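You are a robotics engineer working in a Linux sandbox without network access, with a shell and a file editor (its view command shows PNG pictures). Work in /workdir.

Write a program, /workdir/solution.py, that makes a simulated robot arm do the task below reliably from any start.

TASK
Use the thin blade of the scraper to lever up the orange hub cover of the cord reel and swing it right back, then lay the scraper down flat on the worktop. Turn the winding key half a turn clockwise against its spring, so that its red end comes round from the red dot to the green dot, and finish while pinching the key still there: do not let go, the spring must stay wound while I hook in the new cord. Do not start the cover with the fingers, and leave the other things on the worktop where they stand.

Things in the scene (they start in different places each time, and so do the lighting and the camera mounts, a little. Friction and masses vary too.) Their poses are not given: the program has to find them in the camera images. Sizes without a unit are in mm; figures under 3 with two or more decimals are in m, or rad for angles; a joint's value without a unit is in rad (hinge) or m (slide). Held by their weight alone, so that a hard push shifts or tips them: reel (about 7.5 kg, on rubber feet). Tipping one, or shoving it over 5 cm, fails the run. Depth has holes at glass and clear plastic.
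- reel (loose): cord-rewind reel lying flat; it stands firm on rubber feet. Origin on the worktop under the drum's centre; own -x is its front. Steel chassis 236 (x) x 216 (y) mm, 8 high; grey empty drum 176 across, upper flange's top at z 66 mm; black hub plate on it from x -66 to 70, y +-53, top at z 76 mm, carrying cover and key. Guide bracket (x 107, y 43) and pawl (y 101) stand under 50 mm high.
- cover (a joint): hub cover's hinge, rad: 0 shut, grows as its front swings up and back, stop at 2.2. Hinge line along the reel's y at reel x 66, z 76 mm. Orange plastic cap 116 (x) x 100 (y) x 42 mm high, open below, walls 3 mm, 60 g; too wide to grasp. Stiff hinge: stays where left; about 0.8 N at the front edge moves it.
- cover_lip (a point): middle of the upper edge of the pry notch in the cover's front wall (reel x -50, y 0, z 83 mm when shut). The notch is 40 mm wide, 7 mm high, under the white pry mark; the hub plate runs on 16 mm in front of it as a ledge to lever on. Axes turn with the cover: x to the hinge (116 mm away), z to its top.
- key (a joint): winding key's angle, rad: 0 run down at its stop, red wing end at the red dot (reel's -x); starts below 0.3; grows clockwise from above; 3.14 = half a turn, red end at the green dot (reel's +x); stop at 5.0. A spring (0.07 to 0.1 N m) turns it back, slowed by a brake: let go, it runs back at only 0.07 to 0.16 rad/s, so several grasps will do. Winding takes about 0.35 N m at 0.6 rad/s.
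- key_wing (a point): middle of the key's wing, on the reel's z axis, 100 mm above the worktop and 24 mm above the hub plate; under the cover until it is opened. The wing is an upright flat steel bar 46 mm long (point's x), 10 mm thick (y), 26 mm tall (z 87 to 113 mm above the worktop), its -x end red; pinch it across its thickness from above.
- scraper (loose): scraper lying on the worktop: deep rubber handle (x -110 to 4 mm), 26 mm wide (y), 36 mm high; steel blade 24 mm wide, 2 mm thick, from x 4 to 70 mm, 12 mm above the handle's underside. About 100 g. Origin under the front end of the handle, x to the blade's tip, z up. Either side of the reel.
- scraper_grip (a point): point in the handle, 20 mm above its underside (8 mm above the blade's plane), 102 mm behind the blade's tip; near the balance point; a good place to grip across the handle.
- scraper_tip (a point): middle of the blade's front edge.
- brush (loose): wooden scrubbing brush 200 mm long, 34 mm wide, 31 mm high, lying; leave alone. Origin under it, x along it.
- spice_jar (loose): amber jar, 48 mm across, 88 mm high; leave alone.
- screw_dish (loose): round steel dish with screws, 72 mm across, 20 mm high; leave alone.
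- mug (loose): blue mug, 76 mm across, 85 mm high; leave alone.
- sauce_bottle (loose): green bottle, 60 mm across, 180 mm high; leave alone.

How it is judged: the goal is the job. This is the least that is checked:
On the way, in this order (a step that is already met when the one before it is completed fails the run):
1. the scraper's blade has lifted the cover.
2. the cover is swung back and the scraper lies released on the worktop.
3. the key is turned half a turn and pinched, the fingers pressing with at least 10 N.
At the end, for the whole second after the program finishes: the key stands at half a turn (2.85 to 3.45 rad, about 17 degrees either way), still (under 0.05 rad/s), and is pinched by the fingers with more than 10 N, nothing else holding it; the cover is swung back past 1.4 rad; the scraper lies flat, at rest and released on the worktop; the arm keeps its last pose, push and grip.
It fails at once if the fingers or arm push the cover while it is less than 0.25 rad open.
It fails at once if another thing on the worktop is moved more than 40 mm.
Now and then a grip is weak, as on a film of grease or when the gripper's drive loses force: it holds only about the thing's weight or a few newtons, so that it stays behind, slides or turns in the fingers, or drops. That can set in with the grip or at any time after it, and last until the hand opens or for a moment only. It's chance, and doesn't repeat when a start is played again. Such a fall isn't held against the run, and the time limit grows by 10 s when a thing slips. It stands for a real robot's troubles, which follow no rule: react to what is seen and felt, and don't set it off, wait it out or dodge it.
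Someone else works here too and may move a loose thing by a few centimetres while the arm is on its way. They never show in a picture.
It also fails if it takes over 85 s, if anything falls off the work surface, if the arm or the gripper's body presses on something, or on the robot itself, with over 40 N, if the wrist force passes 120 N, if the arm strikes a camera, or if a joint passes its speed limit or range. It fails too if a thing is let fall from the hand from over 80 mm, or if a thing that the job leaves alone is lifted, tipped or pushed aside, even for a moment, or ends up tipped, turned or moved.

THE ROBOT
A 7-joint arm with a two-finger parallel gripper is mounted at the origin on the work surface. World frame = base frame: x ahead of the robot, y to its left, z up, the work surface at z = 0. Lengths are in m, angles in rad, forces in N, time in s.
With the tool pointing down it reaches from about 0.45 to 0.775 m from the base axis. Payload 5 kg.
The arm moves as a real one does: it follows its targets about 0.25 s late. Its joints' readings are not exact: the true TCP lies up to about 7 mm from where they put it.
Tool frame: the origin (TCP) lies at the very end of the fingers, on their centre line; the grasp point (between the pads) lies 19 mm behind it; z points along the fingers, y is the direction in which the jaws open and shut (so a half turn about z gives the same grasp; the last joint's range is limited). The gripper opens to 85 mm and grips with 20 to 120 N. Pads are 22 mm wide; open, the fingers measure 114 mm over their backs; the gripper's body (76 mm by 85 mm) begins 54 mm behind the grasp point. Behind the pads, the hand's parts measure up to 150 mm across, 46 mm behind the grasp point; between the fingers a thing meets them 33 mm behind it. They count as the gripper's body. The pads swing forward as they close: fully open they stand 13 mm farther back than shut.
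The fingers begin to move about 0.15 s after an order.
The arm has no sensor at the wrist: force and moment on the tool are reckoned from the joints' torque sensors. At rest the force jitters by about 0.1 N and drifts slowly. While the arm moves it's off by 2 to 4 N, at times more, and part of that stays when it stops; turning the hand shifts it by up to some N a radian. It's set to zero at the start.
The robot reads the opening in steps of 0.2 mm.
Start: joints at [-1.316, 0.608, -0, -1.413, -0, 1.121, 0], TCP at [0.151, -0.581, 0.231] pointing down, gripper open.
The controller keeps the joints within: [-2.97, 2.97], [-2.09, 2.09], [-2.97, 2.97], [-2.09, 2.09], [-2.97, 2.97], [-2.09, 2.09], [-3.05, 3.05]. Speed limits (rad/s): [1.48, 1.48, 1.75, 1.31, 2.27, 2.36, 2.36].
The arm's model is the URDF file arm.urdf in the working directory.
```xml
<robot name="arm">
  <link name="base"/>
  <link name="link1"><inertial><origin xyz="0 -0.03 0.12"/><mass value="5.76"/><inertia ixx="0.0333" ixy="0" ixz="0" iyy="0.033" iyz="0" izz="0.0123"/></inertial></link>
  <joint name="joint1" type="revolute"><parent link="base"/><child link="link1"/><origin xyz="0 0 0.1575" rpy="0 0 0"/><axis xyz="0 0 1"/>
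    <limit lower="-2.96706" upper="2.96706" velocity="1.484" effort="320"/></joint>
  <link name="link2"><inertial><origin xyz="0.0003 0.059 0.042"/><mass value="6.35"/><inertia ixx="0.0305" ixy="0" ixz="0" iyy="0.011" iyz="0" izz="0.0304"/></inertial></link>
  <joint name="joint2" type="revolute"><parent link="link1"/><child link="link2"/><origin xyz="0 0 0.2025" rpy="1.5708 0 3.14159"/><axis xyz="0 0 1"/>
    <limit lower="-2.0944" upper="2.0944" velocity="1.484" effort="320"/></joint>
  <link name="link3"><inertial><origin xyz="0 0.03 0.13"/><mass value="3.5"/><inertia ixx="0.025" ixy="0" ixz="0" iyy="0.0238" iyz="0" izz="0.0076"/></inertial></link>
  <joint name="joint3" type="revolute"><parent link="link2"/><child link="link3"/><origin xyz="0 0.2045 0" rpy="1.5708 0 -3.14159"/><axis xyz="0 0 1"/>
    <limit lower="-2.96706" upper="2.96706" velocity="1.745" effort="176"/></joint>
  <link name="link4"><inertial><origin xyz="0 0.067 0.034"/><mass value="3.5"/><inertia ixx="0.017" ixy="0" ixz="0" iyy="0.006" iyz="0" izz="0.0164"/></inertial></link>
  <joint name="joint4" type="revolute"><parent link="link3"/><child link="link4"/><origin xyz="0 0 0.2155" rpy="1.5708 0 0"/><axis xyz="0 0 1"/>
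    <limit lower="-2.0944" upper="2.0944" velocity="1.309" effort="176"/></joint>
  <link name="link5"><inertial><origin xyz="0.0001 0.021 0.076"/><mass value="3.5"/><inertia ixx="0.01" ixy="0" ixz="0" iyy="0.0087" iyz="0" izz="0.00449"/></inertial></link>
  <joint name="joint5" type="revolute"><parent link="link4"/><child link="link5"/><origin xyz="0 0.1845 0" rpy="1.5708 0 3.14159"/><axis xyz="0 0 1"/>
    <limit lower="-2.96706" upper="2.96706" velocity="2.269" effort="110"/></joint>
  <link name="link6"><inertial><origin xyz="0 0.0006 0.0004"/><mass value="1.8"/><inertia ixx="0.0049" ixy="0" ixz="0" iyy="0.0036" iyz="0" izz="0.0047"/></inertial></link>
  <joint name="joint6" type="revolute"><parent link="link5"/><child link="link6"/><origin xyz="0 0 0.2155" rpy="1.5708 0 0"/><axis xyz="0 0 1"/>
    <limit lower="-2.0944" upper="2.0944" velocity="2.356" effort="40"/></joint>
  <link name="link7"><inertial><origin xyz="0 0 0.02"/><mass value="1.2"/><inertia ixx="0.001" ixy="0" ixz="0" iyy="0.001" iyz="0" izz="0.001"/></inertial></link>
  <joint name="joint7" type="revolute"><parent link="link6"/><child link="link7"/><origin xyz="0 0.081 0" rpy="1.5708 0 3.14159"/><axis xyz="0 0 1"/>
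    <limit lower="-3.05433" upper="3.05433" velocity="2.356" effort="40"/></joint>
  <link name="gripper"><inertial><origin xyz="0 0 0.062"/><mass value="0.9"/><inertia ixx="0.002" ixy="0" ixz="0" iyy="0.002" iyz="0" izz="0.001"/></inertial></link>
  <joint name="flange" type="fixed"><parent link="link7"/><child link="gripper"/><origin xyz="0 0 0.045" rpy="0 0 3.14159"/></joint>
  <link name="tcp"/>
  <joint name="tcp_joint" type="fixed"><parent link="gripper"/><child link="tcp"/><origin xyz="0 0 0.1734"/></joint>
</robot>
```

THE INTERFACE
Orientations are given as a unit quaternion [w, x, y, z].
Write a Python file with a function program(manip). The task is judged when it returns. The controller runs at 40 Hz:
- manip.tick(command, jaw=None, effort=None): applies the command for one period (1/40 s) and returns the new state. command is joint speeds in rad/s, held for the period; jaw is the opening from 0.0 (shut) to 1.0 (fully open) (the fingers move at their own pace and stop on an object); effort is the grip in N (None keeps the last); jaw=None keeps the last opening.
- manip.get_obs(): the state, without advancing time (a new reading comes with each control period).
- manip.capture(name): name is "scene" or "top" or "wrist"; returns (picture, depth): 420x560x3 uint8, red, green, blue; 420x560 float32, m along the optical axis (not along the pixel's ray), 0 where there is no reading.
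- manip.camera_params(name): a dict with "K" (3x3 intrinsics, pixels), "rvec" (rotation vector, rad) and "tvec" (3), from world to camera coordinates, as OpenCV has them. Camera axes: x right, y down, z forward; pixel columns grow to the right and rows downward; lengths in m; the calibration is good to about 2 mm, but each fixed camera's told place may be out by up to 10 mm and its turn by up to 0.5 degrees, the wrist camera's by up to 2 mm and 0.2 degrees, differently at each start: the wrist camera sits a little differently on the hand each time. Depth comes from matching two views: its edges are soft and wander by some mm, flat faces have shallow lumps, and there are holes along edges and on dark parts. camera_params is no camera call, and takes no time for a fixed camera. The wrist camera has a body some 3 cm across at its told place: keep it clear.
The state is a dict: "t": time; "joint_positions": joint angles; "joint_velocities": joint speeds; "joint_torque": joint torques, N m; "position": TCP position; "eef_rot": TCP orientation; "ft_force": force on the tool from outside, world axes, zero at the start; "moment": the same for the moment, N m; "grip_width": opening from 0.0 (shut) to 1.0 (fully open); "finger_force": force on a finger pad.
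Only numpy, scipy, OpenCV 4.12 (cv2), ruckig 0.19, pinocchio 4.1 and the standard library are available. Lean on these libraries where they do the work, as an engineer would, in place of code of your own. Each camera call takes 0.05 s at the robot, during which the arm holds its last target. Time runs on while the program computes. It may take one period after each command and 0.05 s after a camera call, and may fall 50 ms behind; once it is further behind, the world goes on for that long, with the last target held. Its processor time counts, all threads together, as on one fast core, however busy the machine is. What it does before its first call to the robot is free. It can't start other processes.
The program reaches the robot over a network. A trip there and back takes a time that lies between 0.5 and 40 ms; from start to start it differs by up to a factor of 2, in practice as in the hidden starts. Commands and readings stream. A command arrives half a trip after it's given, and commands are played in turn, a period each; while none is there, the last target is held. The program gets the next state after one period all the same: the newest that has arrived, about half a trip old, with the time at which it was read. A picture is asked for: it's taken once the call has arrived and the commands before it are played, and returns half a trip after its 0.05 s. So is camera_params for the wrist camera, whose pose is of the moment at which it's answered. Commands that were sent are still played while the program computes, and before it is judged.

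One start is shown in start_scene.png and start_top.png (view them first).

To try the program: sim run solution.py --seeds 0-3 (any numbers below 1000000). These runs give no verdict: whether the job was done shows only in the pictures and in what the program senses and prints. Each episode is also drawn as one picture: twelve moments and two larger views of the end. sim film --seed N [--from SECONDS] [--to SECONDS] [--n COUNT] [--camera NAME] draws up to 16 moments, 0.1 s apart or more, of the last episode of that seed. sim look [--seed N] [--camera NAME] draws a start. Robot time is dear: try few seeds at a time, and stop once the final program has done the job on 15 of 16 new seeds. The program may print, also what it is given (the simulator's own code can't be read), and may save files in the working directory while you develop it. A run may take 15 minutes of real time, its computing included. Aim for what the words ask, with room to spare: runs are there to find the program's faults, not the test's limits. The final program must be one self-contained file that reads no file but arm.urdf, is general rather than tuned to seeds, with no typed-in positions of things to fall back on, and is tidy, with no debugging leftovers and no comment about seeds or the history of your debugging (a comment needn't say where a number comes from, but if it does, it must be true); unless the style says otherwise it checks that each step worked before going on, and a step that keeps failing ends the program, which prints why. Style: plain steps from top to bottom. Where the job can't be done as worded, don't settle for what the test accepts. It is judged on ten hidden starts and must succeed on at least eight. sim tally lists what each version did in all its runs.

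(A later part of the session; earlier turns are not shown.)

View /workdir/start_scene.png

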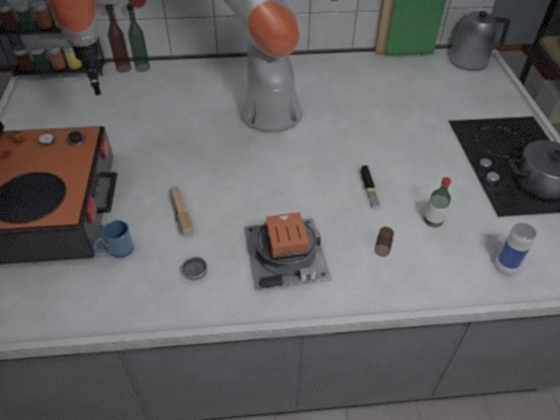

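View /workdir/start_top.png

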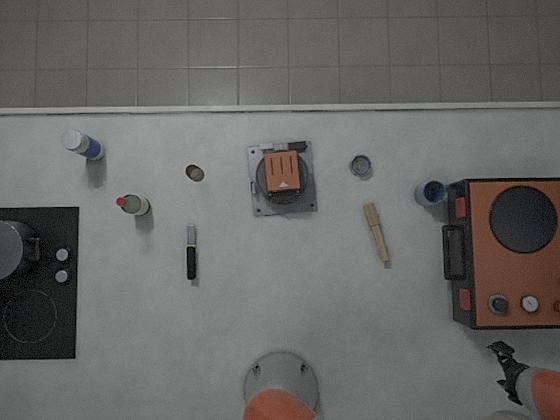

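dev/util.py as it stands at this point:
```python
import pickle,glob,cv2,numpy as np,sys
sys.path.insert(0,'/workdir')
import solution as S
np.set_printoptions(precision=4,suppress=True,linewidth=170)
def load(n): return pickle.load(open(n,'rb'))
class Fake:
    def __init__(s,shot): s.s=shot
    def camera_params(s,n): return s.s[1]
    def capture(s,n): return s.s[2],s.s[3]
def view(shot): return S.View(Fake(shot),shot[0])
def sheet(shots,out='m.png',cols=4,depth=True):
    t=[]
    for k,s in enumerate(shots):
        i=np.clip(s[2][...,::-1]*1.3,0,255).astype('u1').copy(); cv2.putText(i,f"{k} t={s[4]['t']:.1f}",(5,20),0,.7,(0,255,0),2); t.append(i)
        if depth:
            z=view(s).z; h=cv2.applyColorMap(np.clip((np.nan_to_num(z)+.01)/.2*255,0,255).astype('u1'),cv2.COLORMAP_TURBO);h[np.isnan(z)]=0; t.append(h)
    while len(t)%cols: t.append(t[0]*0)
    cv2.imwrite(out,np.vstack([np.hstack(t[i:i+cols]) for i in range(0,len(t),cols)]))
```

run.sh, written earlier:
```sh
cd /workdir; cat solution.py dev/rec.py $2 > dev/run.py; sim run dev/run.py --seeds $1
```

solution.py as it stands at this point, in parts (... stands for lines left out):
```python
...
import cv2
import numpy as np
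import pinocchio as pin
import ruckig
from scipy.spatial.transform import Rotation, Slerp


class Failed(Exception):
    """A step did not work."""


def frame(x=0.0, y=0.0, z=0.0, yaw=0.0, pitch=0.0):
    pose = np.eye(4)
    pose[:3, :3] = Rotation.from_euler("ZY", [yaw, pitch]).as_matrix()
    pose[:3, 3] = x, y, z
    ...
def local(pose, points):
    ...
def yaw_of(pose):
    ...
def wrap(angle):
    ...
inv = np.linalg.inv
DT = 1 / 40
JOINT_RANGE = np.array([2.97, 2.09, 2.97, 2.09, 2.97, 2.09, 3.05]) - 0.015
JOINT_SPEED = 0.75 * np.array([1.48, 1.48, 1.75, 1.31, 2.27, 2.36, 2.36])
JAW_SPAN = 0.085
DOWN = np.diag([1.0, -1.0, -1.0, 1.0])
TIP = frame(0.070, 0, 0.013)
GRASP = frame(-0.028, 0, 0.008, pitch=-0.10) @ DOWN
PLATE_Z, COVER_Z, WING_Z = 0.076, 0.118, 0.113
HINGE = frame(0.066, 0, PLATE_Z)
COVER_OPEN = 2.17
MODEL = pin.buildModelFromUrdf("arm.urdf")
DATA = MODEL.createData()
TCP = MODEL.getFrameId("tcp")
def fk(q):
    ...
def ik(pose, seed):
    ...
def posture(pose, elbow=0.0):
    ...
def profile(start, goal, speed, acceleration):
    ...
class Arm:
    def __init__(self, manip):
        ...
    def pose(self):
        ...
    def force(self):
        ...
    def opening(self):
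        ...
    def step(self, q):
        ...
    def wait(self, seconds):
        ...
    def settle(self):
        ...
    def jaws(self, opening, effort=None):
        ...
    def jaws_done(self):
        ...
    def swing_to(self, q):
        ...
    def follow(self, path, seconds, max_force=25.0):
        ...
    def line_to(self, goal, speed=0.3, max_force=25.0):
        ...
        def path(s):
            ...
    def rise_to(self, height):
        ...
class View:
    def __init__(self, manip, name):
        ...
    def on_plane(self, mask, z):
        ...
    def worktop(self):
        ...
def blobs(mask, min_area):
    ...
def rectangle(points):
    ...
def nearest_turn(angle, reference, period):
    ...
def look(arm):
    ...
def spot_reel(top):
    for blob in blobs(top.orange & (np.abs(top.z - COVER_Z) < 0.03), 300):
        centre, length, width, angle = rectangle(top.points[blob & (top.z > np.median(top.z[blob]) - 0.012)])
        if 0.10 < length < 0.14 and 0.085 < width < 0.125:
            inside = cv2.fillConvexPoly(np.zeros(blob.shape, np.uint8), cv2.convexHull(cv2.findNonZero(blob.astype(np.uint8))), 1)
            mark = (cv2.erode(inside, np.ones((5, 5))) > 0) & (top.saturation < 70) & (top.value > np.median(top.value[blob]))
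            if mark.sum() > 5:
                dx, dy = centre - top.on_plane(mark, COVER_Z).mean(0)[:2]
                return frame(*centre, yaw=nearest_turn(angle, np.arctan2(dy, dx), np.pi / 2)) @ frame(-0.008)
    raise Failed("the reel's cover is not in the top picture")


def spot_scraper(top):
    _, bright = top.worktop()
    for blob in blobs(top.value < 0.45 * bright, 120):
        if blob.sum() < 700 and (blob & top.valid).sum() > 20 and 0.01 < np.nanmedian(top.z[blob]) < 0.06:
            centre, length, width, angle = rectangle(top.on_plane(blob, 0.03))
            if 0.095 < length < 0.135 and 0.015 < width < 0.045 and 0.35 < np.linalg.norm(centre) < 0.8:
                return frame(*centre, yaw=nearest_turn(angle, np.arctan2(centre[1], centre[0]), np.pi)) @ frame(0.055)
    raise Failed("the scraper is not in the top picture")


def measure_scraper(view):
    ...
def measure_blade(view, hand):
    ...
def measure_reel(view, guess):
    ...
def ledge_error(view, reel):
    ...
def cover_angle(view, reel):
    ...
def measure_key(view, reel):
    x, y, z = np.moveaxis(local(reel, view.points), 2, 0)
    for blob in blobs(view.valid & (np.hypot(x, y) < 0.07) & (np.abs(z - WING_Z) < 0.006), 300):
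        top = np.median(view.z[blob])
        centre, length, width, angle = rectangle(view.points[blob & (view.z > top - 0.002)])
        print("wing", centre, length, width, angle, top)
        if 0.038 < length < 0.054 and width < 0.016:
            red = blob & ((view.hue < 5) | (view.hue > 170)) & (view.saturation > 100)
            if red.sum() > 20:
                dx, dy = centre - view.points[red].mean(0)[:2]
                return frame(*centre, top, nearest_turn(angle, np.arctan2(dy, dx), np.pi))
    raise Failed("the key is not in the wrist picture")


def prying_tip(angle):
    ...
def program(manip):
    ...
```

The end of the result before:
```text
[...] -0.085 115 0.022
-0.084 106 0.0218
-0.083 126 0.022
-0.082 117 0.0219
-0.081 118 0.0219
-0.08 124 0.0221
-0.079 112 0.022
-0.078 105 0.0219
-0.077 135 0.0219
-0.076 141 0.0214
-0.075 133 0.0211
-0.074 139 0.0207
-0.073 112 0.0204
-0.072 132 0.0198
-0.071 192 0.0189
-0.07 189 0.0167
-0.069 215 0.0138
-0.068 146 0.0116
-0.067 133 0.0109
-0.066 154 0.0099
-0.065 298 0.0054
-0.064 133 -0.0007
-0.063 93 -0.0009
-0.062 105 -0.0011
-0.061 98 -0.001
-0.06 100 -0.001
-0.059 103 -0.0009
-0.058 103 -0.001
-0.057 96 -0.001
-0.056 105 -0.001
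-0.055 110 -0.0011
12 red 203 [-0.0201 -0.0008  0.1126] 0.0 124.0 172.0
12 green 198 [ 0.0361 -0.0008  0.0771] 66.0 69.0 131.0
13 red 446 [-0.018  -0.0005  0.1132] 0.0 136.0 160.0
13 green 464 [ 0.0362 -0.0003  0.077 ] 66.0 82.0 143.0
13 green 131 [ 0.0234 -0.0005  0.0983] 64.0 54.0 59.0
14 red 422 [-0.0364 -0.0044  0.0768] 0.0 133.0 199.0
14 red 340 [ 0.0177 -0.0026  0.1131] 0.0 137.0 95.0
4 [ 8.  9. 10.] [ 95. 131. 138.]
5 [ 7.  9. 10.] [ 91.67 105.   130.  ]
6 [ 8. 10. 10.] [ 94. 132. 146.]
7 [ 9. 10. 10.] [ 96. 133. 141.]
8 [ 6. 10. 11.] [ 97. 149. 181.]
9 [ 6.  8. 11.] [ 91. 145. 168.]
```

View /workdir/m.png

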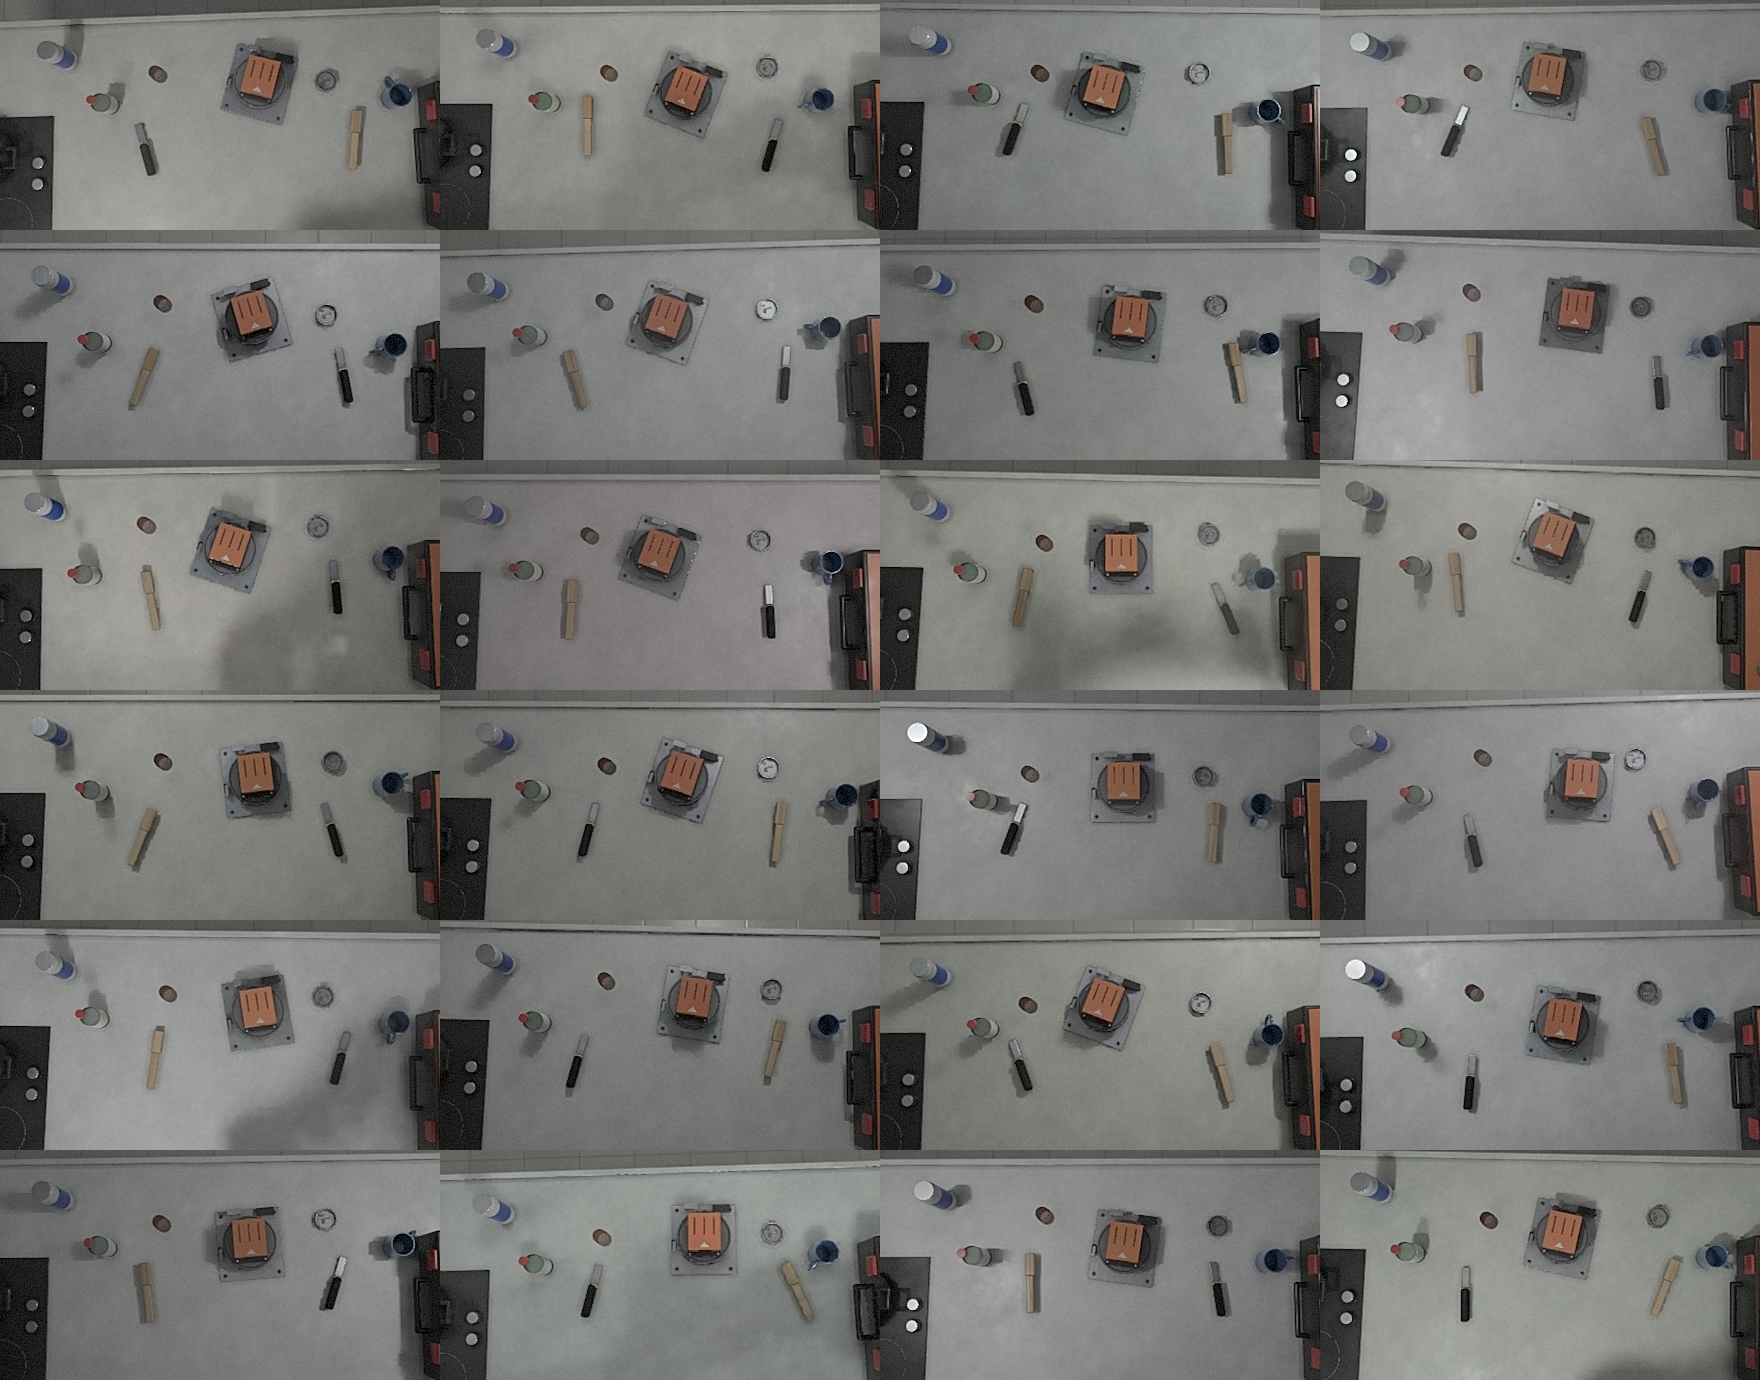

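```bash
cd /workdir; cat > solution.py <<'E'
"""Lever the cord reel's hub cover open with the scraper, then wind the key half a turn and hold it.

The top camera only says where to look; all that is touched is measured with the wrist camera.
Poses are 4x4 matrices in the robot's base frame. Units: m, rad, N, s.
"""
from contextlib import suppress

import cv2
import numpy as np
import pinocchio as pin
import ruckig
from numpy.linalg import inv, norm
from scipy.spatial.transform import Rotation, Slerp


class Failed(Exception):
    """A step did not work."""


class Blocked(Failed):
    """A move met more force than it should."""


class Slipped(Failed):
    """The thing in the fingers moved, or the grip went weak."""


# ---------------------------------------------------------------- geometry

def frame(x=0.0, y=0.0, z=0.0, yaw=0.0, pitch=0.0):
    """A pose; a positive pitch dips its x axis."""
    pose = np.eye(4)
    pose[:3, :3] = Rotation.from_euler("ZY", [yaw, pitch]).as_matrix()
    pose[:3, 3] = x, y, z
    return pose


def local(pose, points):
    return (points - pose[:3, 3]) @ pose[:3, :3]


def yaw_of(pose):
    return np.arctan2(pose[1, 0], pose[0, 0])


def at_height(pose, z):
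    return frame(z=z - pose[2, 3]) @ pose


def apart(a, b):
    """Horizontal distance between two poses."""
    return norm(a[:2, 3] - b[:2, 3])


def wrap(angle):
    return (angle + np.pi) % (2 * np.pi) - np.pi


def nearest_turn(angle, reference, period):
    """The angle, give or take whole periods, that lies nearest the reference."""
    return wrap(angle + period * np.round((reference - angle) / period))


DOWN = np.diag([1.0, -1.0, -1.0, 1.0])    # tool pointing down, its camera on the +x side

# In the scraper's frame. The tool leans a little, so that its camera sees the whole blade.
TIP = frame(0.070, 0, 0.013)              # upper side of the blade's front edge
GRASP = frame(-0.028, 0, 0.008, pitch=-0.10) @ DOWN

# In the reel's frame. The chassis and the hub plate are given as (top, front edge, half width).
CHASSIS = (0.008, -0.118, 0.108)
PLATE = (0.076, -0.066, 0.053)
FLANGE_Z, WING_Z, COVER_Z = 0.066, 0.113, 0.118
HINGE = frame(0.066, 0, 0.076)
NOTCH_Z = 0.0805                          # the blade's upper side when it is midway in the notch
COVER_BACK = 2.17                         # just short of the hinge's stop

# ---------------------------------------------------------------- the arm

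DT = 1 / 40
JOINT_RANGE = np.array([2.97, 2.09, 2.97, 2.09, 2.97, 2.09, 3.05]) - 0.015
JOINT_SPEED = 0.75 * np.array([1.48, 1.48, 1.75, 1.31, 2.27, 2.36, 2.36])
JAW_SPAN = 0.085
MODEL = pin.buildModelFromUrdf("arm.urdf")
DATA = MODEL.createData()
TCP = MODEL.getFrameId("tcp")


def fk(q):
    pin.framesForwardKinematics(MODEL, DATA, q)
    return DATA.oMf[TCP].homogeneous.copy()


def ik(pose, guess):
    """Joint angles for a tool pose. Joint 3, which swings the elbow out, stays as in the guess."""
    q, free = guess.copy(), [0, 1, 3, 4, 5, 6]
    for _ in range(40):
        now = fk(q)
        error = np.r_[pose[:3, 3] - now[:3, 3], pin.log3(pose[:3, :3] @ now[:3, :3].T)]
        if np.abs(error).max() < 1e-5:
            return q
        jacobian = pin.computeFrameJacobian(MODEL, DATA, q, TCP, pin.LOCAL_WORLD_ALIGNED)
        step = np.linalg.lstsq(jacobian[:, free], error, rcond=None)[0]
        q[free] += step / max(1.0, np.abs(step).max() / 0.3)
    raise Failed(f"the arm cannot reach {pose[:3, 3].round(3)}")


def posture(pose, elbow=0.0):
    """Elbow-up joint angles for a tool pose that points roughly down."""
    bearing = np.arctan2(pose[1, 3], pose[0, 3])
    q = ik(pose, np.array([bearing, 0.7, elbow, -1.4, 0, 1.0, wrap(bearing - yaw_of(pose))]))
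    q[6] = wrap(q[6])
    return q


def profile(start, goal, speed, acceleration):
    """A jerk-limited move from rest to rest, one sample a control period."""
    order = ruckig.InputParameter(len(start))
    order.current_position, order.target_position = list(start), list(goal)
    order.max_velocity, order.max_acceleration = list(speed), list(acceleration)
    order.max_jerk = [10 * a for a in acceleration]
    trajectory = ruckig.Trajectory(len(start))
    ruckig.Ruckig(len(start)).calculate(order, trajectory)
    for t in np.arange(DT, trajectory.duration + DT, DT):
        yield np.array(trajectory.at_time(min(t, trajectory.duration))[0])


class Arm:
    """Moves the arm, and while a thing is gripped raises Slipped if the grip changes."""

    def __init__(self, manip):
        self.manip = manip
        self.state = manip.get_obs()
        self.target = np.array(self.state["joint_positions"])
        self.shut = False
        self.watched_opening = None

    @property
    def pose(self):
        return fk(self.target)

    @property
    def force(self):
        return np.array(self.state["ft_force"])

    @property
    def opening(self):
        return self.state["grip_width"] * JAW_SPAN

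    def step(self, q):
        """Move the target to q: in one period, or in more if the speed limits need it."""
        if np.any(np.abs(q) > JOINT_RANGE):
            raise Failed(f"a joint would leave its range at {q.round(2)}")
        periods = max(1, int(np.ceil(np.abs((q - self.target) / JOINT_SPEED).max() / DT - 0.05)))
        speed = (q - self.target) / (periods * DT)
        for _ in range(periods):
            self.state = self.manip.tick(speed)
        self.target = q
        if self.watched_opening is not None:
            pinch = self.state["finger_force"]
            if pinch < 15 or abs(self.opening - self.watched_opening) > 0.002:
                self.watched_opening = None
                raise Slipped(f"the grip gave way: {pinch:.0f} N, {self.opening * 1000:.1f} mm open")

    def wait(self, seconds):
        for _ in range(round(seconds / DT)):
            self.step(self.target)

    def settle(self):
        """Wait until the arm has caught up with its target."""
        for _ in range(30):
            self.step(self.target)
            if np.abs(self.state["joint_positions"] - self.target).max() < 0.0008:
                return

    def look(self):
        self.settle()
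        return View(self.manip, "wrist")

    def swing_to(self, q):
        for target in profile(self.target, q, JOINT_SPEED, 2.5 * JOINT_SPEED):
            self.step(target)

    def follow(self, path, seconds, max_force):
        """Take the tool along path(0..1); stop if the force on it changes by over max_force."""
        rest = self.force
        for (s,) in profile([0.0], [1.0], [1 / seconds], [1 / seconds / 0.3]):
            self.step(ik(path(np.clip(s, 0, 1)), self.target))
            if norm(self.force - rest) > max_force:
                self.swing_to(np.array(self.state["joint_positions"]))
                raise Blocked(f"something is in the way at {self.pose[:3, 3].round(3)}")

    def line_to(self, goal, speed=0.3, max_force=25.0):
        start = self.pose
        turn = Slerp([0, 1], Rotation.from_matrix([start[:3, :3], goal[:3, :3]]))

        def path(s):
            pose = (1 - s) * start + s * goal
            pose[:3, :3] = turn(s).as_matrix()
            return pose

        distance = norm(goal[:3, 3] - start[:3, 3])
        angle = norm(pin.log3(start[:3, :3].T @ goal[:3, :3]))
        self.follow(path, max(distance / speed, angle / 1.2, 0.1), max_force)

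    def rise_to(self, z):
        if z > self.pose[2, 3] + 0.002:
            self.line_to(at_height(self.pose, z), max_force=35)

    def set_jaws(self, opening, effort=None):
        self.watched_opening, self.shut = None, opening == 0
        self.state = self.manip.tick(np.zeros(7), jaw=opening / JAW_SPAN, effort=effort)

    def await_jaws(self):
        self.wait(0.25)
        for _ in range(15):
            before = self.opening
            self.wait(0.1)
            if abs(self.opening - before) < 0.0003:
                return

    def grip(self, width, effort):
        self.settle()
        self.set_jaws(0, effort)
        self.await_jaws()
        if abs(self.opening - width) > 0.004:
            raise Slipped(f"the fingers closed to {self.opening * 1000:.0f} mm, not {width * 1000:.0f}")
        self.watched_opening = self.opening
        self.wait(DT)

    def release(self, opening):
        self.set_jaws(opening)
        self.await_jaws()


# ---------------------------------------------------------------- seeing

class View:
    """One picture, with the ray and the 3D point of each pixel."""

    def __init__(self, manip, name):
        params = manip.camera_params(name)
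        picture, depth = manip.capture(name)
        rotation = cv2.Rodrigues(np.array(params["rvec"], float))[0]
        v, u = np.indices(depth.shape, np.float32)
        unproject = (rotation.T @ inv(params["K"])).astype(np.float32)
        self.eye = -rotation.T @ np.ravel(params["tvec"])
        self.rays = cv2.transform(cv2.merge([u, v, np.ones_like(u)]), unproject)
        self.points = self.rays * depth[..., None] + self.eye.astype(np.float32)
        self.valid = depth > 0
        self.z = np.where(self.valid, self.points[..., 2], np.nan)
        hue, self.saturation, self.value = cv2.split(cv2.cvtColor(cv2.blur(picture, (3, 3)), cv2.COLOR_RGB2HSV))
        self.orange = (hue > 4) & (hue < 18) & (self.saturation > 75)
        self.red = ((hue < 5) | (hue > 170)) & (self.saturation > 70)
        self.green = (hue > 45) & (hue < 85) & (self.saturation > 45)

    def on_plane(self, mask, z):
        """Where the masked pixels' rays meet a level plane."""
        rays = self.rays[mask]
        return self.eye + rays * ((z - self.eye[2]) / rays[:, 2:])

    def worktop(self):
        """The height at which the worktop appears, which the arm's errors put a little off zero."""
        z = self.z[::3, ::3]
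        z = z[np.abs(z) < 0.015]
        if len(z) < 200:
            raise Failed("the worktop is not in the picture")
        for band in (0.006, 0.003):
            z = z[np.abs(z - np.percentile(z, 30)) < band]
        return float(np.median(z))


def morph(mask, operation, size):
    return cv2.morphologyEx(mask.astype(np.uint8), operation, np.ones((size, size), np.uint8)) > 0


def cleaned(mask):
    """The mask without the depth picture's pinholes and the streaks along its edges."""
    return morph(morph(mask, cv2.MORPH_CLOSE, 3), cv2.MORPH_OPEN, 5)


def blobs(mask, min_area, max_area=np.inf):
    count, labels, stats, _ = cv2.connectedComponentsWithStats(mask.astype(np.uint8))
    return [labels == i for i in range(1, count) if min_area <= stats[i, cv2.CC_STAT_AREA] <= max_area]


def rectangle(points):
    """Centre, length, width and direction of the smallest rectangle round the points' x and y."""
    centre, (a, b), angle = cv2.minAreaRect((points[:, :2] * 1000).astype(np.float32))
    return np.array(centre) / 1000, max(a, b) / 1000, min(a, b) / 1000, np.radians(angle + 90 * (a < b))


def spot_reel(top):
    """Rough pose of the reel, from the orange cover and the white mark near its front edge."""
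    for blob in blobs(top.orange & (np.abs(top.z - COVER_Z) < 0.035), 300, 3000):
        centre, length, width, angle = rectangle(top.points[blob & (top.z > np.median(top.z[blob]) - 0.012)])
        hull = cv2.convexHull(cv2.findNonZero(blob.astype(np.uint8)))
        inside = morph(cv2.fillConvexPoly(np.zeros(blob.shape, np.uint8), hull, 1), cv2.MORPH_ERODE, 5)
        mark = inside & (top.saturation < 60) & (top.value > np.median(top.value[blob]))
        if 0.095 < length < 0.145 and 0.08 < width < 0.13 and mark.sum() > 5:
            dx, dy = centre - top.on_plane(mark, np.median(top.z[blob])).mean(0)[:2]
            return frame(*centre, yaw=nearest_turn(angle, np.arctan2(dy, dx), np.pi / 2)) @ frame(-0.008)
    raise Failed("the reel's cover is not in the top picture")


def spot_scraper(top, reel):
    """Rough poses of the dark bars that may be the scraper's handle, the darkest first."""
    shade = top.value / np.maximum(cv2.medianBlur(top.value, 41), 1)
    found = []
    for limit in (0.4, 0.5, 0.6, 0.7, 0.8):
        for blob in blobs(morph(shade < limit, cv2.MORPH_OPEN, 3), 120, 700):
            centre, length, width, angle = rectangle(top.on_plane(blob, 0.03))
            pose = frame(*centre, yaw=nearest_turn(angle, np.arctan2(centre[1], centre[0]), np.pi)) @ frame(0.053)
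            low = np.mean(top.z[blob] > 0.06) < 0.2
            if low and 0.09 < length < 0.14 and 0.014 < width < 0.05 and 0.35 < norm(centre) < 0.78:
                if 0.13 < apart(pose, reel) < 0.65 and all(apart(pose, other) > 0.06 for other in found):
                    found.append(pose)
    if not found:
        raise Failed("the scraper is not in the top picture")
    return found


def measure_scraper(view, reel):
    """Pose of the scraper, from its handle's top face; it may lie on the worktop or on the reel."""
    floor = view.worktop()
    x, y, _ = np.moveaxis(local(reel, view.points), 2, 0)
    ground = np.select([(np.abs(x) < 0.028) & (np.abs(y) < 0.010), np.hypot(x, y) < 0.093], [WING_Z, FLANGE_Z], 0.0)
    height = view.z - floor - ground
    raised = morph((height > 0.020) & (view.z < view.eye[2] - 0.16) & ~view.orange, cv2.MORPH_CLOSE, 5)
    for blob in blobs(morph(raised, cv2.MORPH_OPEN, 9), 800, 25000):
        points = view.points[blob & view.valid].astype(float)
        face = points[points[:, 2] > np.percentile(points[:, 2], 20)]
        for band in (0.006, 0.004, 0.003, 0.003):
            middle = face.mean(0)
            along, _, up = np.linalg.svd(face - middle, full_matrices=False)[2]
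            face = points[np.abs((points - middle) @ up) < band]
        if len(face) < 300:
            continue
        plane = np.eye(4)
        up = up * np.sign(up[2])
        plane[:3] = np.c_[along, np.cross(up, along), up, middle]
        centre, length, width, angle = rectangle(local(plane, face))
        if not (0.095 < length < 0.125 and 0.017 < width < 0.032):
            continue
        for flip in (0, np.pi):
            pose = plane @ frame(*centre, yaw=angle + flip) @ frame(0.053, 0, -0.036)
            on_blade = np.abs(local(pose @ TIP, view.points[view.valid]) - [-0.035, 0, 0]) < [0.025, 0.010, 0.005]
            if on_blade.all(1).sum() > 0.12 * len(face):
                if pose[2, 2] > 0.99 and abs(pose[2, 3] - floor) < 0.004:
                    return frame(*(pose @ [0, 0, 0.036, 1])[:2], floor, yaw_of(pose)), True
                return pose, False
    raise Failed("no upright scraper is in the wrist picture")


def measure_blade(view, hand):
    """Pose of the blade's tip in the tool's frame, from the blade's plane, sides and root."""
    expected = inv(GRASP) @ TIP
    p = local(hand @ expected, view.points[view.valid])
    p = p[(np.abs(p - [-0.03, 0, 0]) < [0.055, 0.02, 0.010]).all(1)]
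    on_blade = (p[:, 0] > -0.05) & (p[:, 0] < -0.015)
    for band in (0.004, 0.002, 0.0015):
        if on_blade.sum() < 1500:
            raise Slipped("the blade is not where the hand should hold it")
        slope, z = np.polyfit(p[on_blade, 0], p[on_blade, 2], 1)
        on_blade = np.abs(p[:, 2] - z - slope * p[:, 0]) < band
    y = np.percentile(p[on_blade, 1], [1, 99]).mean()
    x = np.percentile(p[on_blade & (np.abs(p[:, 1] - y) < 0.008), 0], 1) + 0.0645
    if abs(slope) > 0.09 or abs(x) > 0.012 or abs(z) > 0.008:
        raise Slipped("the scraper sits askew in the fingers")
    return expected @ frame(x, y, z + slope * x, pitch=-np.arctan(slope))


def check_blade(view, tip):
    """The part of the blade that the cover never hides must lie in the plane of the pose tip."""
    p = local(tip, view.points[view.valid])
    if (np.abs(p - [-0.05, 0, 0]) < [0.007, 0.007, 0.003]).all(1).sum() < 400:
        raise Slipped("the scraper has turned in the fingers")


def measure_reel(view, guess, slab, search):
    """Pose of the reel from the front and side edges of a slab that is within search of the guess."""
    top, front, half_width = slab
    x, y, _ = np.moveaxis(local(guess, view.points), 2, 0)
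    near = (x > front - search) & (x < 0) & (np.abs(y) < half_width + search) & ~view.orange
    face = cleaned(near & (np.abs(view.z - view.worktop() - top) < 0.004))
    face = np.any(blobs(face, 600) + [np.zeros_like(face)], axis=0)
    if face.sum() < 2000:
        raise Failed("the reel is not where it was seen")
    z = np.nanmedian(view.z[face])
    outline = view.on_plane(face & ~morph(face, cv2.MORPH_ERODE, 3), z)[:, :2]
    fits = []
    for yaw in yaw_of(guess) + np.arange(-0.3, 0.3, 0.005):
        x, y = (outline @ [[np.cos(yaw), -np.sin(yaw)], [np.sin(yaw), np.cos(yaw)]]).T
        (x_min, y_min), (_, y_max) = np.percentile(np.c_[x, y], [1, 99], axis=0)
        gap = np.abs([x - x_min, y - y_min, y - y_max]).min(0)
        fits.append((np.minimum(gap, 0.004).sum(), yaw, x_min, y_min, y_max))
    _, yaw, x_min, y_min, y_max = min(fits)
    if abs(y_max - y_min - 2 * half_width) > 0.006:
        raise Failed("the reel is not seen across its whole width")
    return frame(yaw=yaw) @ frame(x_min - front, (y_min + y_max) / 2, z - top)


def measure_cover(view, reel):
    """The hinge angle that puts most orange points on the cover's top and front wall; NaN if unseen."""
    p = local(reel @ HINGE, view.points[view.valid & view.orange][::15])
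    p = p[(np.abs(p[:, 1]) < 0.042) & (np.hypot(p[:, 0], p[:, 2]) < 0.13)]
    angles = np.arange(0, 2.4, 0.01)[:, None]
    x = p[:, 0] * np.cos(angles) - p[:, 2] * np.sin(angles)
    z = p[:, 0] * np.sin(angles) + p[:, 2] * np.cos(angles)
    on_top = (np.abs(z - 0.0405) < 0.004) & (x < 0) & (x > -0.118)
    on_front = (np.abs(x + 0.1145) < 0.004) & (z > 0) & (z < 0.044)
    votes = (on_top | on_front).sum(1)
    return float(np.median(angles[votes > 0.95 * votes.max()])) if votes.max() > 50 else np.nan


def measure_key(view, reel):
    """Pose of the middle of the wing's top; x points away from its red end."""
    x, y, z = np.moveaxis(local(reel, view.points), 2, 0)
    for blob in blobs(cleaned(view.valid & (np.hypot(x, y) < 0.085) & (np.abs(z - WING_Z) < 0.007)), 300):
        top = np.nanpercentile(view.z[blob], 60)
        face = blob & (np.abs(view.z - top) < 0.0025)
        centre, length, width, angle = rectangle(view.points[face])
        if 0.038 < length < 0.054 and width < 0.016 and (face & view.red).sum() > 20:
            dx, dy = centre - view.points[face & view.red].mean(0)[:2]
            return frame(*centre, top, nearest_turn(angle, np.arctan2(dy, dx), np.pi))
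    raise Failed("the key is not in the wrist picture")


def measure_dial(view, key):
    """The direction from the red dot to the green one, by whichever of them is seen better."""
    x, y, z = np.moveaxis(local(key, view.points), 2, 0)
    ring = view.valid & (np.abs(np.hypot(x, y) - 0.036) < 0.010) & (np.abs(z + WING_Z - PLATE[0]) < 0.005)
    dot, sign = max((ring & view.green, 1), (ring & view.red, -1), key=lambda option: option[0].sum())
    if dot.sum() < 40:
        raise Failed("neither dot is in the wrist picture")
    dx, dy = sign * (np.median(view.points[dot], axis=0) - key[:3, 3])[:2]
    return np.arctan2(dy, dx)


def clear_spot(view, home):
    """A place at or near home with nothing in the way of the scraper and the fingers."""
    floor = view.worktop()
    standing = (view.z > floor + 0.005) & (view.z < view.eye[2] - 0.165)
    glass = morph(~view.valid, cv2.MORPH_OPEN, 21)
    things = np.r_[view.points[morph(standing, cv2.MORPH_OPEN, 11) & view.valid], view.on_plane(glass, 0.04)]
    for shift in ((-0.02, 0), (-0.02, 0.04), (-0.02, -0.04), (-0.06, 0)):
        spot = at_height(home @ frame(*shift), floor)
        if (np.abs(local(spot, things)[:, :2] - [-0.02, 0]) < [0.105, 0.04]).all(1).sum() < 100:
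            return spot
    raise Failed("there is no clear place for the scraper")


# ---------------------------------------------------------------- the steps

class Scene:
    """What is known of the things, kept up to date as they are seen."""

    def __init__(self, top):
        self.reel = spot_reel(top)
        self.scraper_places = spot_scraper(top, self.reel)
        self.home = None           # where the scraper was first found
        self.cover_shut = True
        self.camera_bias = 0.0     # how far along the tool's y the wrist camera misplaces things


def find_scraper(arm, scene):
    """Look down on the likely places, with open fingers. Returns the pose and whether it lies flat."""
    places = scene.scraper_places
    if scene.home is not None:
        on_reel = at_height(scene.reel @ frame(-0.06), 0)
        between = frame(*(scene.home[:2, 3] + on_reel[:2, 3]) / 2, yaw=yaw_of(on_reel))
        places = sorted([scene.home, between, on_reel], key=lambda place: apart(place @ GRASP, arm.pose))
    arm.set_jaws(0.055)
    for place in places:
        height = 0.20 if apart(place, scene.reel) > 0.24 else 0.25
        arm.rise_to(height)
        arm.swing_to(posture(at_height(place @ GRASP, height)))
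        with suppress(Failed):
            return measure_scraper(arm.look(), scene.reel)
    raise Failed("the scraper is nowhere to be seen the right way up")


def pick_up_scraper(arm, scene):
    scraper, _ = find_scraper(arm, scene)
    if scraper[2, 2] < 0.7:
        raise Failed("the scraper leans too steeply to be gripped")
    if apart(scraper @ GRASP, arm.pose) > 0.05 or abs(wrap(yaw_of(scraper) - yaw_of(arm.pose))) > 0.4:
        arm.swing_to(posture(at_height(frame(*scraper[:3, 3], yaw_of(scraper)) @ GRASP, arm.pose[2, 3])))
    if scene.home is None:
        scene.home = scraper

    # A second look from close by, in case it has been moved meanwhile.
    arm.line_to(scraper @ frame(-0.012, 0, 0.10) @ GRASP)
    scraper, flat = measure_scraper(arm.look(), scene.reel)
    if flat and apart(scraper, scene.home) < 0.07:
        scene.home = scraper
    arm.line_to(scraper @ frame(z=0.05) @ GRASP)
    arm.line_to(scraper @ GRASP, 0.12, max_force=15)
    arm.grip(0.025, 80)
    if not flat:
        arm.line_to(frame(z=0.015) @ scraper @ frame(-0.015) @ GRASP, 0.1)
    arm.rise_to(0.14 if scene.cover_shut and apart(scraper, scene.home) < 0.07 else 0.22)


def line_up_blade(arm, scene):
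    """Bring the blade's tip just above the ledge. Returns the tip's pose in the tool's frame."""
    tip = inv(GRASP) @ TIP
    height = max(0.145, arm.pose[2, 3])
    for _ in range(4):
        guess = scene.reel
        arm.line_to(at_height(guess @ frame(-0.060) @ inv(tip), height))
        view = arm.look()
        tip = measure_blade(view, arm.pose)
        scene.camera_bias = tip[1, 3]
        try:
            scene.reel = measure_reel(view, guess, CHASSIS, 0.065)
            if apart(scene.reel, guess) > 0.012:
                arm.line_to(at_height(scene.reel @ frame(-0.060) @ inv(tip), height))
            arm.line_to(scene.reel @ frame(-0.062, 0, 0.097) @ inv(tip), 0.2, max_force=12)
            view = arm.look()
            tip = measure_blade(view, arm.pose)
            reel = measure_reel(view, scene.reel, PLATE, 0.008)
            if apart(reel @ frame(-0.05), scene.reel @ frame(-0.05)) > 0.004:
                raise Failed("the reel has moved")
            scene.reel = at_height(scene.reel, reel[2, 3])
            return tip
        except Slipped:
            raise
        except Failed as why:
            print(f"looking at the reel again: {why}")
            arm.rise_to(height)
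            height = min(height + 0.03, 0.22)
    raise Failed("the blade could not be lined up with the notch")


def prying_tip(angle):
    """Where the blade's tip belongs, in the reel's frame, when the cover is open by angle.

    The blade tilts up under the lip and carries it. As the cover rears up the blade slides on in,
    until its tip meets the inside of the cover's top, which it pushes the rest of the way.
    """
    tilt = np.interp(angle, [0, 0.15, 0.6, 1.2, 2.2], [0, 0.14, 0.14, 0, -0.10])
    slant = min(angle + tilt, 1.2)
    depth = np.interp(angle, [0.4, 1.2], [0.010, 0.032 / np.sin(1.2)])
    tip = HINGE @ frame(pitch=angle) @ frame(-0.113 + depth * np.cos(slant), 0, 0.007 + depth * np.sin(slant))
    return frame(*tip[:3, 3], pitch=-tilt)


def lever_cover(arm, scene, tip):
    reel, grip = scene.reel, inv(tip)
    arm.line_to(reel @ frame(-0.058, 0, NOTCH_Z) @ grip, 0.05, max_force=8)
    arm.wait(0.2)
    arm.line_to(reel @ frame(-0.037, 0, NOTCH_Z) @ grip, 0.035, max_force=8)
    arm.wait(0.1)
    scene.cover_shut = False
    for start, end in ((0, 0.4), (0.4, 1.2), (1.2, COVER_BACK)):
        arm.follow(lambda s: reel @ prying_tip(start + s * (end - start)) @ grip, (end - start) / 0.7, max_force=14)
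        view = arm.look()
        check_blade(view, arm.pose @ tip)
        angle = measure_cover(view, reel)
        if angle < end - 0.2:
            raise Failed(f"the cover stayed behind at {angle:.2f} rad")
    if not angle > 2.0:
        raise Failed("the cover is not seen to be right back")
    print(f"the cover is back at {angle:.2f} rad")


def withdraw(arm, scene):
    """If the hand is at the reel, draw the blade back from under the cover and rise clear."""
    arm.watched_opening = None
    if apart(arm.pose, scene.reel) < 0.2 and arm.pose[2, 3] < 0.21:
        x = local(scene.reel, arm.pose[:3, 3])[0]
        back = np.clip(x + 0.16, 0, 0.06) * scene.reel[:2, 0]
        with suppress(Failed):
            arm.line_to(frame(*-back, 0.015 * (x > 0)) @ arm.pose, 0.2)
        arm.rise_to(0.19)


def set_down_scraper(arm, scene):
    """Lay what is in the fingers down where the scraper was found, and let go."""
    withdraw(arm, scene)
    if not arm.shut:
        return
    if arm.opening > 0.015:
        spot = scene.home
        if apart(arm.pose, spot @ GRASP) > 0.02 or arm.pose[2, 3] > 0.12:
            arm.rise_to(0.14)
            arm.line_to(at_height(spot @ GRASP, 0.14))
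            spot = clear_spot(arm.look(), spot)
        # A light grip lets a scraper that has turned in the fingers swing flat as it lands.
        arm.line_to(at_height(spot @ frame(0.015 * (spot is not scene.home)) @ GRASP, min(0.06, arm.pose[2, 3])))
        arm.set_jaws(0, 20)
        with suppress(Blocked):
            arm.line_to(spot @ GRASP, 0.08, max_force=20)
        arm.settle()
    arm.release(0.055)


def open_cover(arm, scene):
    for _ in range(4):
        try:
            if not arm.shut:
                pick_up_scraper(arm, scene)
            lever_cover(arm, scene, line_up_blade(arm, scene))
            return
        except Failed as why:
            print(f"opening the cover: {why}")
            set_down_scraper(arm, scene)
    raise Failed("the cover could not be opened")


def put_scraper_away(arm, scene):
    for _ in range(3):
        try:
            set_down_scraper(arm, scene)
            if find_scraper(arm, scene)[1]:
                print("the scraper lies flat on the worktop")
                return
            pick_up_scraper(arm, scene)
        except Failed as why:
            print(f"laying the scraper down: {why}")
    raise Failed("the scraper could not be laid flat")


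def hover_over_key(arm, key, turn):
    """Go above the wing, with the wrist and the elbow set so that the last joint has room for turn."""
    for elbow in (0, 0.35, -0.35, 0.6, -0.6):
        for flip in (0, np.pi):
            q = posture(key @ frame(z=0.065, yaw=flip) @ DOWN, elbow)
            if -2.95 < q[6] < 2.95 - turn:
                arm.swing_to(q)
                return
    raise Failed("the wrist has no room for the turn")


def key_angle(wing_yaw, dial_yaw):
    """How far the key is wound, clockwise from above."""
    return wrap(dial_yaw - wing_yaw - np.pi / 2) + np.pi / 2


def turn_key(arm, grasp, turn, rest):
    """Turn the pinched key clockwise, giving way to sideways force so as to stay on its axis."""
    shift = np.zeros(2)

    def path(s):
        load = (arm.force - rest)[:2]
        shift[:] += 1.5e-4 * DT * load * max(0.0, 1 - 4 / max(norm(load), 1e-6))
        return frame(*shift) @ grasp @ frame(yaw=-s * turn) @ DOWN

    arm.follow(path, max(abs(turn) / 0.7, 0.3), max_force=40)


def wind_key(arm, scene):
    key, wound = scene.reel @ frame(z=WING_Z), 0.0
    for _ in range(4):
        try:
            arm.set_jaws(0.05)
            hover_over_key(arm, key, np.pi - max(0.0, wound - 0.7))
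            view = arm.look()
            key = measure_key(view, scene.reel)
            dial = measure_dial(view, key)

            # A wound key runs back a little while the hand comes down.
            wound = max(0.0, key_angle(yaw_of(key), dial) - 0.2)
            yaw = nearest_turn(dial - wound, yaw_of(arm.pose), np.pi)
            grasp = frame(*key[:3, 3] - scene.camera_bias * arm.pose[:3, 1], yaw) @ frame(z=-0.023)
            arm.line_to(grasp @ frame(z=0.035) @ DOWN, 0.2)
            arm.line_to(grasp @ DOWN, 0.08, max_force=12)
            arm.settle()
            rest = arm.force
            arm.grip(0.009, 60)
            turn_key(arm, grasp, np.pi - wound, rest)

            # The wing lies flat between the pads, so it points as the hand does.
            view = arm.look()
            error = nearest_turn(measure_dial(view, key) - yaw_of(arm.pose), 0, np.pi)
            if abs(error) > 0.15:
                raise Failed(f"the key stands {error:.2f} rad off the green dot")
            arm.wait(0.3)
            print(f"the key is held at {np.pi + error:.2f} rad with {arm.state['finger_force']:.0f} N")
            return
        except Failed as why:
            print(f"winding the key: {why}")
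            if arm.shut:
                wound = max(0.0, wound + (yaw - yaw_of(arm.pose) + 0.5) % (2 * np.pi) - 0.5 - 0.3)
                key = frame(*key[:3, 3], dial - wound)
                arm.release(0.05)
            arm.rise_to(key[2, 3] + 0.05)
    raise Failed("the key could not be wound")


def program(manip):
    arm = Arm(manip)
    try:
        scene = Scene(View(manip, "top"))
        arm.rise_to(0.27)
        open_cover(arm, scene)
        put_scraper_away(arm, scene)
        wind_key(arm, scene)
    except Failed as why:
        print(f"stopped: {why}")
E
python - <<'E'
import sys;sys.path.insert(0,'dev')
from util import *
import time
shots,log=load('data/r_2152640.pkl')
V=[view(s) for s in shots]; H=[S.fk(s[4]['joint_positions']) for s in shots]
def T(n,f,*a):
    t=time.time()
    try: r=f(*a)
    except S.Failed as e: r=e
    def sh(r): return np.r_[r[:3,3],S.yaw_of(r),r[2,0]] if isinstance(r,np.ndarray) else [sh(x) for x in r] if isinstance(r,(list,tuple)) else r
    print(n,sh(r),round(time.time()-t,3)); return r
T('view',view,shots[0])
r=T('reel',S.spot_reel,V[0]); T('scr',S.spot_scraper,V[0],r)
for k in(1,2,11): s=T('ms',S.measure_scraper,V[k],r)
for k in(3,4,5,10): tip=T('bl',S.measure_blade,V[k],H[k]); print((S.inv(S.inv(S.GRASP)@S.TIP)@tip)[:3,3])
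for k in(4,5): r=T('mr',S.measure_reel,V[k],r,S.CHASSIS,.065)
T('pl',S.measure_reel,V[5],r,S.PLATE,.008)
for k in(6,7,8): T('cb',S.check_blade,V[k],H[k]@tip); T('cov',S.measure_cover,V[k],r)
T('spot',S.clear_spot,V[10],s[0]); print(s[0][:3,3])
key=T('key',S.measure_key,V[12],r)
for k in (12,13,14): T('dial',S.measure_dial,V[k],key); print(S.yaw_of(H[k]))
E
```

```text
view <solution.View object at 0x7f50b075fe90> 0.017
reel [0.6608 0.0719 0.     0.3988 0.    ] 0.006
scr [array([ 0.5062,  0.2985,  0.    , -0.0875,  0.    ]), array([ 0.7823,  0.0226,  0.    , -1.2241,  0.    ]), array([ 0.5058, -0.3327,  0.    ,  0.051 ,  0.    ])] 0.091
ms [array([ 0.5121,  0.3009,  0.003 , -0.0549, -0.    ]), True] 0.144
ms [array([ 0.5119,  0.3008,  0.0028, -0.0416, -0.    ]), True] 0.147
ms [array([ 0.5114,  0.3003,  0.0031, -0.0306, -0.    ]), True] 0.17
bl [ 0.0982 -0.003   0.0059  0.      0.1017] 0.058
[ 0.0003  0.003  -0.0011]
bl [ 0.098  -0.0031  0.0058  0.      0.102 ] 0.057
[ 0.0001  0.0031 -0.001 ]
bl [ 0.0981 -0.0031  0.0057  0.      0.1017] 0.055
[ 0.0002  0.0031 -0.0009]
bl [ 0.0982 -0.0029  0.0058  0.      0.1016] 0.058
[ 0.0003  0.0029 -0.001 ]
mr [0.6654 0.0723 0.0032 0.3738 0.    ] 0.064
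mr [0.6651 0.0724 0.0031 0.3738 0.    ] 0.054
pl [0.6646 0.0713 0.0031 0.3688 0.    ] 0.045
cb None 0.038
cov 0.34500000000000003 0.01
cb None 0.03
cov 1.205 0.032
cb None 0.055
cov 2.135 0.03
spot [ 0.4914  0.3009  0.0031 -0.0306  0.    ] 0.007
[0.5114 0.3003 0.0031]
key [0.665  0.0714 0.116  0.3564 0.    ] 0.022
dial 0.35698323673137405 0.024
0.3736311511531411
dial 0.3723115208275446 0.023
0.35174527249195553
dial 0.4866231394161422 0.019
-2.768885836908488
```

```bash
cd /workdir; python - <<'E'
s=open('solution.py').read()
def rep(a,b):
    global s
    assert s.count(a)==1,a
    s=s.replace(a,b)
rep("""            low = np.mean(top.z[blob] > 0.06) < 0.2
            if low and 0.09 < length < 0.14 and 0.014 < width < 0.05 and 0.35 < norm(centre) < 0.78:
                if 0.13 < apart(pose, reel) < 0.65 and all(apart(pose, other) > 0.06 for other in found):
                    found.append(pose)
""","""            fits = 0.09 < length < 0.14 and 0.014 < width < 0.05 and np.mean(top.z[blob] > 0.06) < 0.2
            beside_reel = 0.17 < norm(centre - reel[:2, 3]) < 0.65 and 0.35 < norm(centre) < 0.78
            if fits and beside_reel and all(apart(pose, other) > 0.06 for other in found):
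                found.append(pose)
""")
rep("def clear_spot(view, home):","def clear_spot(view, hand, home):")
rep("(view.z < view.eye[2] - 0.165)","(norm(view.points - hand[:3, 3], axis=2) > 0.115)")
a=s.index("def set_down_scraper"); b=s.index("def put_scraper_away")
s=s[:a]+'''def set_down_scraper(arm, scene):
    """Lay the scraper, if it is still in the fingers, down near where it was found, and let go."""
    withdraw(arm, scene)
    spot = scene.home
    if arm.holding and (apart(arm.pose, spot @ GRASP) > 0.02 or arm.pose[2, 3] > 0.10):
        arm.rise_to(0.14)
        arm.line_to(at_height(spot @ GRASP, 0.14))
        spot = clear_spot(arm.look(), arm.pose, spot)
        arm.line_to(at_height(spot @ frame(0.015) @ GRASP, 0.06), 0.2, max_force=30)
    if arm.holding:
        # A light grip lets a scraper that has turned in the fingers swing flat as it lands.
        arm.set_jaws(0, 20)
        with suppress(Blocked):
            arm.line_to(spot @ GRASP, 0.08, max_force=20)
        arm.settle()
    if arm.shut:
        arm.release(0.055)


def open_cover(arm, scene):
    for _ in range(4):
        try:
            pick_up_scraper(arm, scene)
            tip = line_up_blade(arm, scene)
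            lever_cover(arm, scene, tip)
            return
        except Failed as why:
            print(f"opening the cover: {why}")
            set_down_scraper(arm, scene)
    raise Failed("the cover could not be opened")


'''+s[b:]
rep('''    def step(self, q):''','''    @property
    def holding(self):
        return self.shut and self.opening > 0.005

    def step(self, q):''')
rep('''            view = arm.look()
            error = nearest_turn(measure_dial(view, key) - yaw_of(arm.pose), 0, np.pi)
''','''            pinched = frame(*arm.pose[:2, 3] + scene.camera_bias * arm.pose[:2, 1], key[2, 3])
            error = nearest_turn(measure_dial(arm.look(), pinched) - yaw_of(arm.pose), 0, np.pi)
''')
open('solution.py','w').write(s)
E
bash dev/run.sh 10-13
```

```text
seed 10: ran (41.3 s, 0.12 s of it while the program computed)
  peaks (forces smoothed over 0.04 s; joint_speed as a share of its limit): {'wrist_N': 12.28, 'joint_speed': 0.75}
  printed:
    the cover is back at 2.14 rad
    the scraper lies flat on the worktop
    the key is held at 3.11 rad with 60 N
    saved data/r_2158317.pkl t 40.0
seed 11: ran (39.81 s, 0.18 s of it while the program computed)
  peaks (forces smoothed over 0.04 s; joint_speed as a share of its limit): {'wrist_N': 15.24, 'joint_speed': 0.75}
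  printed:
    the cover is back at 2.13 rad
    the scraper lies flat on the worktop
    the key is held at 3.14 rad with 60 N
    saved data/r_2158311.pkl t 38.5083
seed 12: ran (47.94 s, 0.06 s of it while the program computed)
  peaks (forces smoothed over 0.04 s; joint_speed as a share of its limit): {'wrist_N': 44.49, 'joint_speed': 0.75}
  printed:
    opening the cover: the grip gave way: 8 N, 25.7 mm open
    the cover is back at 2.10 rad
    the scraper lies flat on the worktop
    the key is held at 3.09 rad with 60 N
    saved data/r_2158411.pkl t 46.5833
seed 13: ran (63.73 s, 0.07 s of it while the program computed)
  peaks (forces smoothed over 0.04 s; joint_speed as a share of its limit): {'wrist_N': 71.9, 'joint_speed': 0.75}; upsets: ['scraper was moved 32 mm at 2.6 s']
  printed:
    opening the cover: the scraper has turned in the fingers
    the cover is back at 2.14 rad
    the scraper lies flat on the worktop
    the key is held at 3.14 rad with 60 N
    saved data/r_2158633.pkl t 62.3667
seed 10 drawn, picture: /workdir/pics/film_6_10.png
seed 11 drawn, picture: /workdir/pics/film_6_11.png
seed 12 drawn, picture: /workdir/pics/film_6_12.png
seed 13 drawn, picture: /workdir/pics/film_6_13.png
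4 run
```

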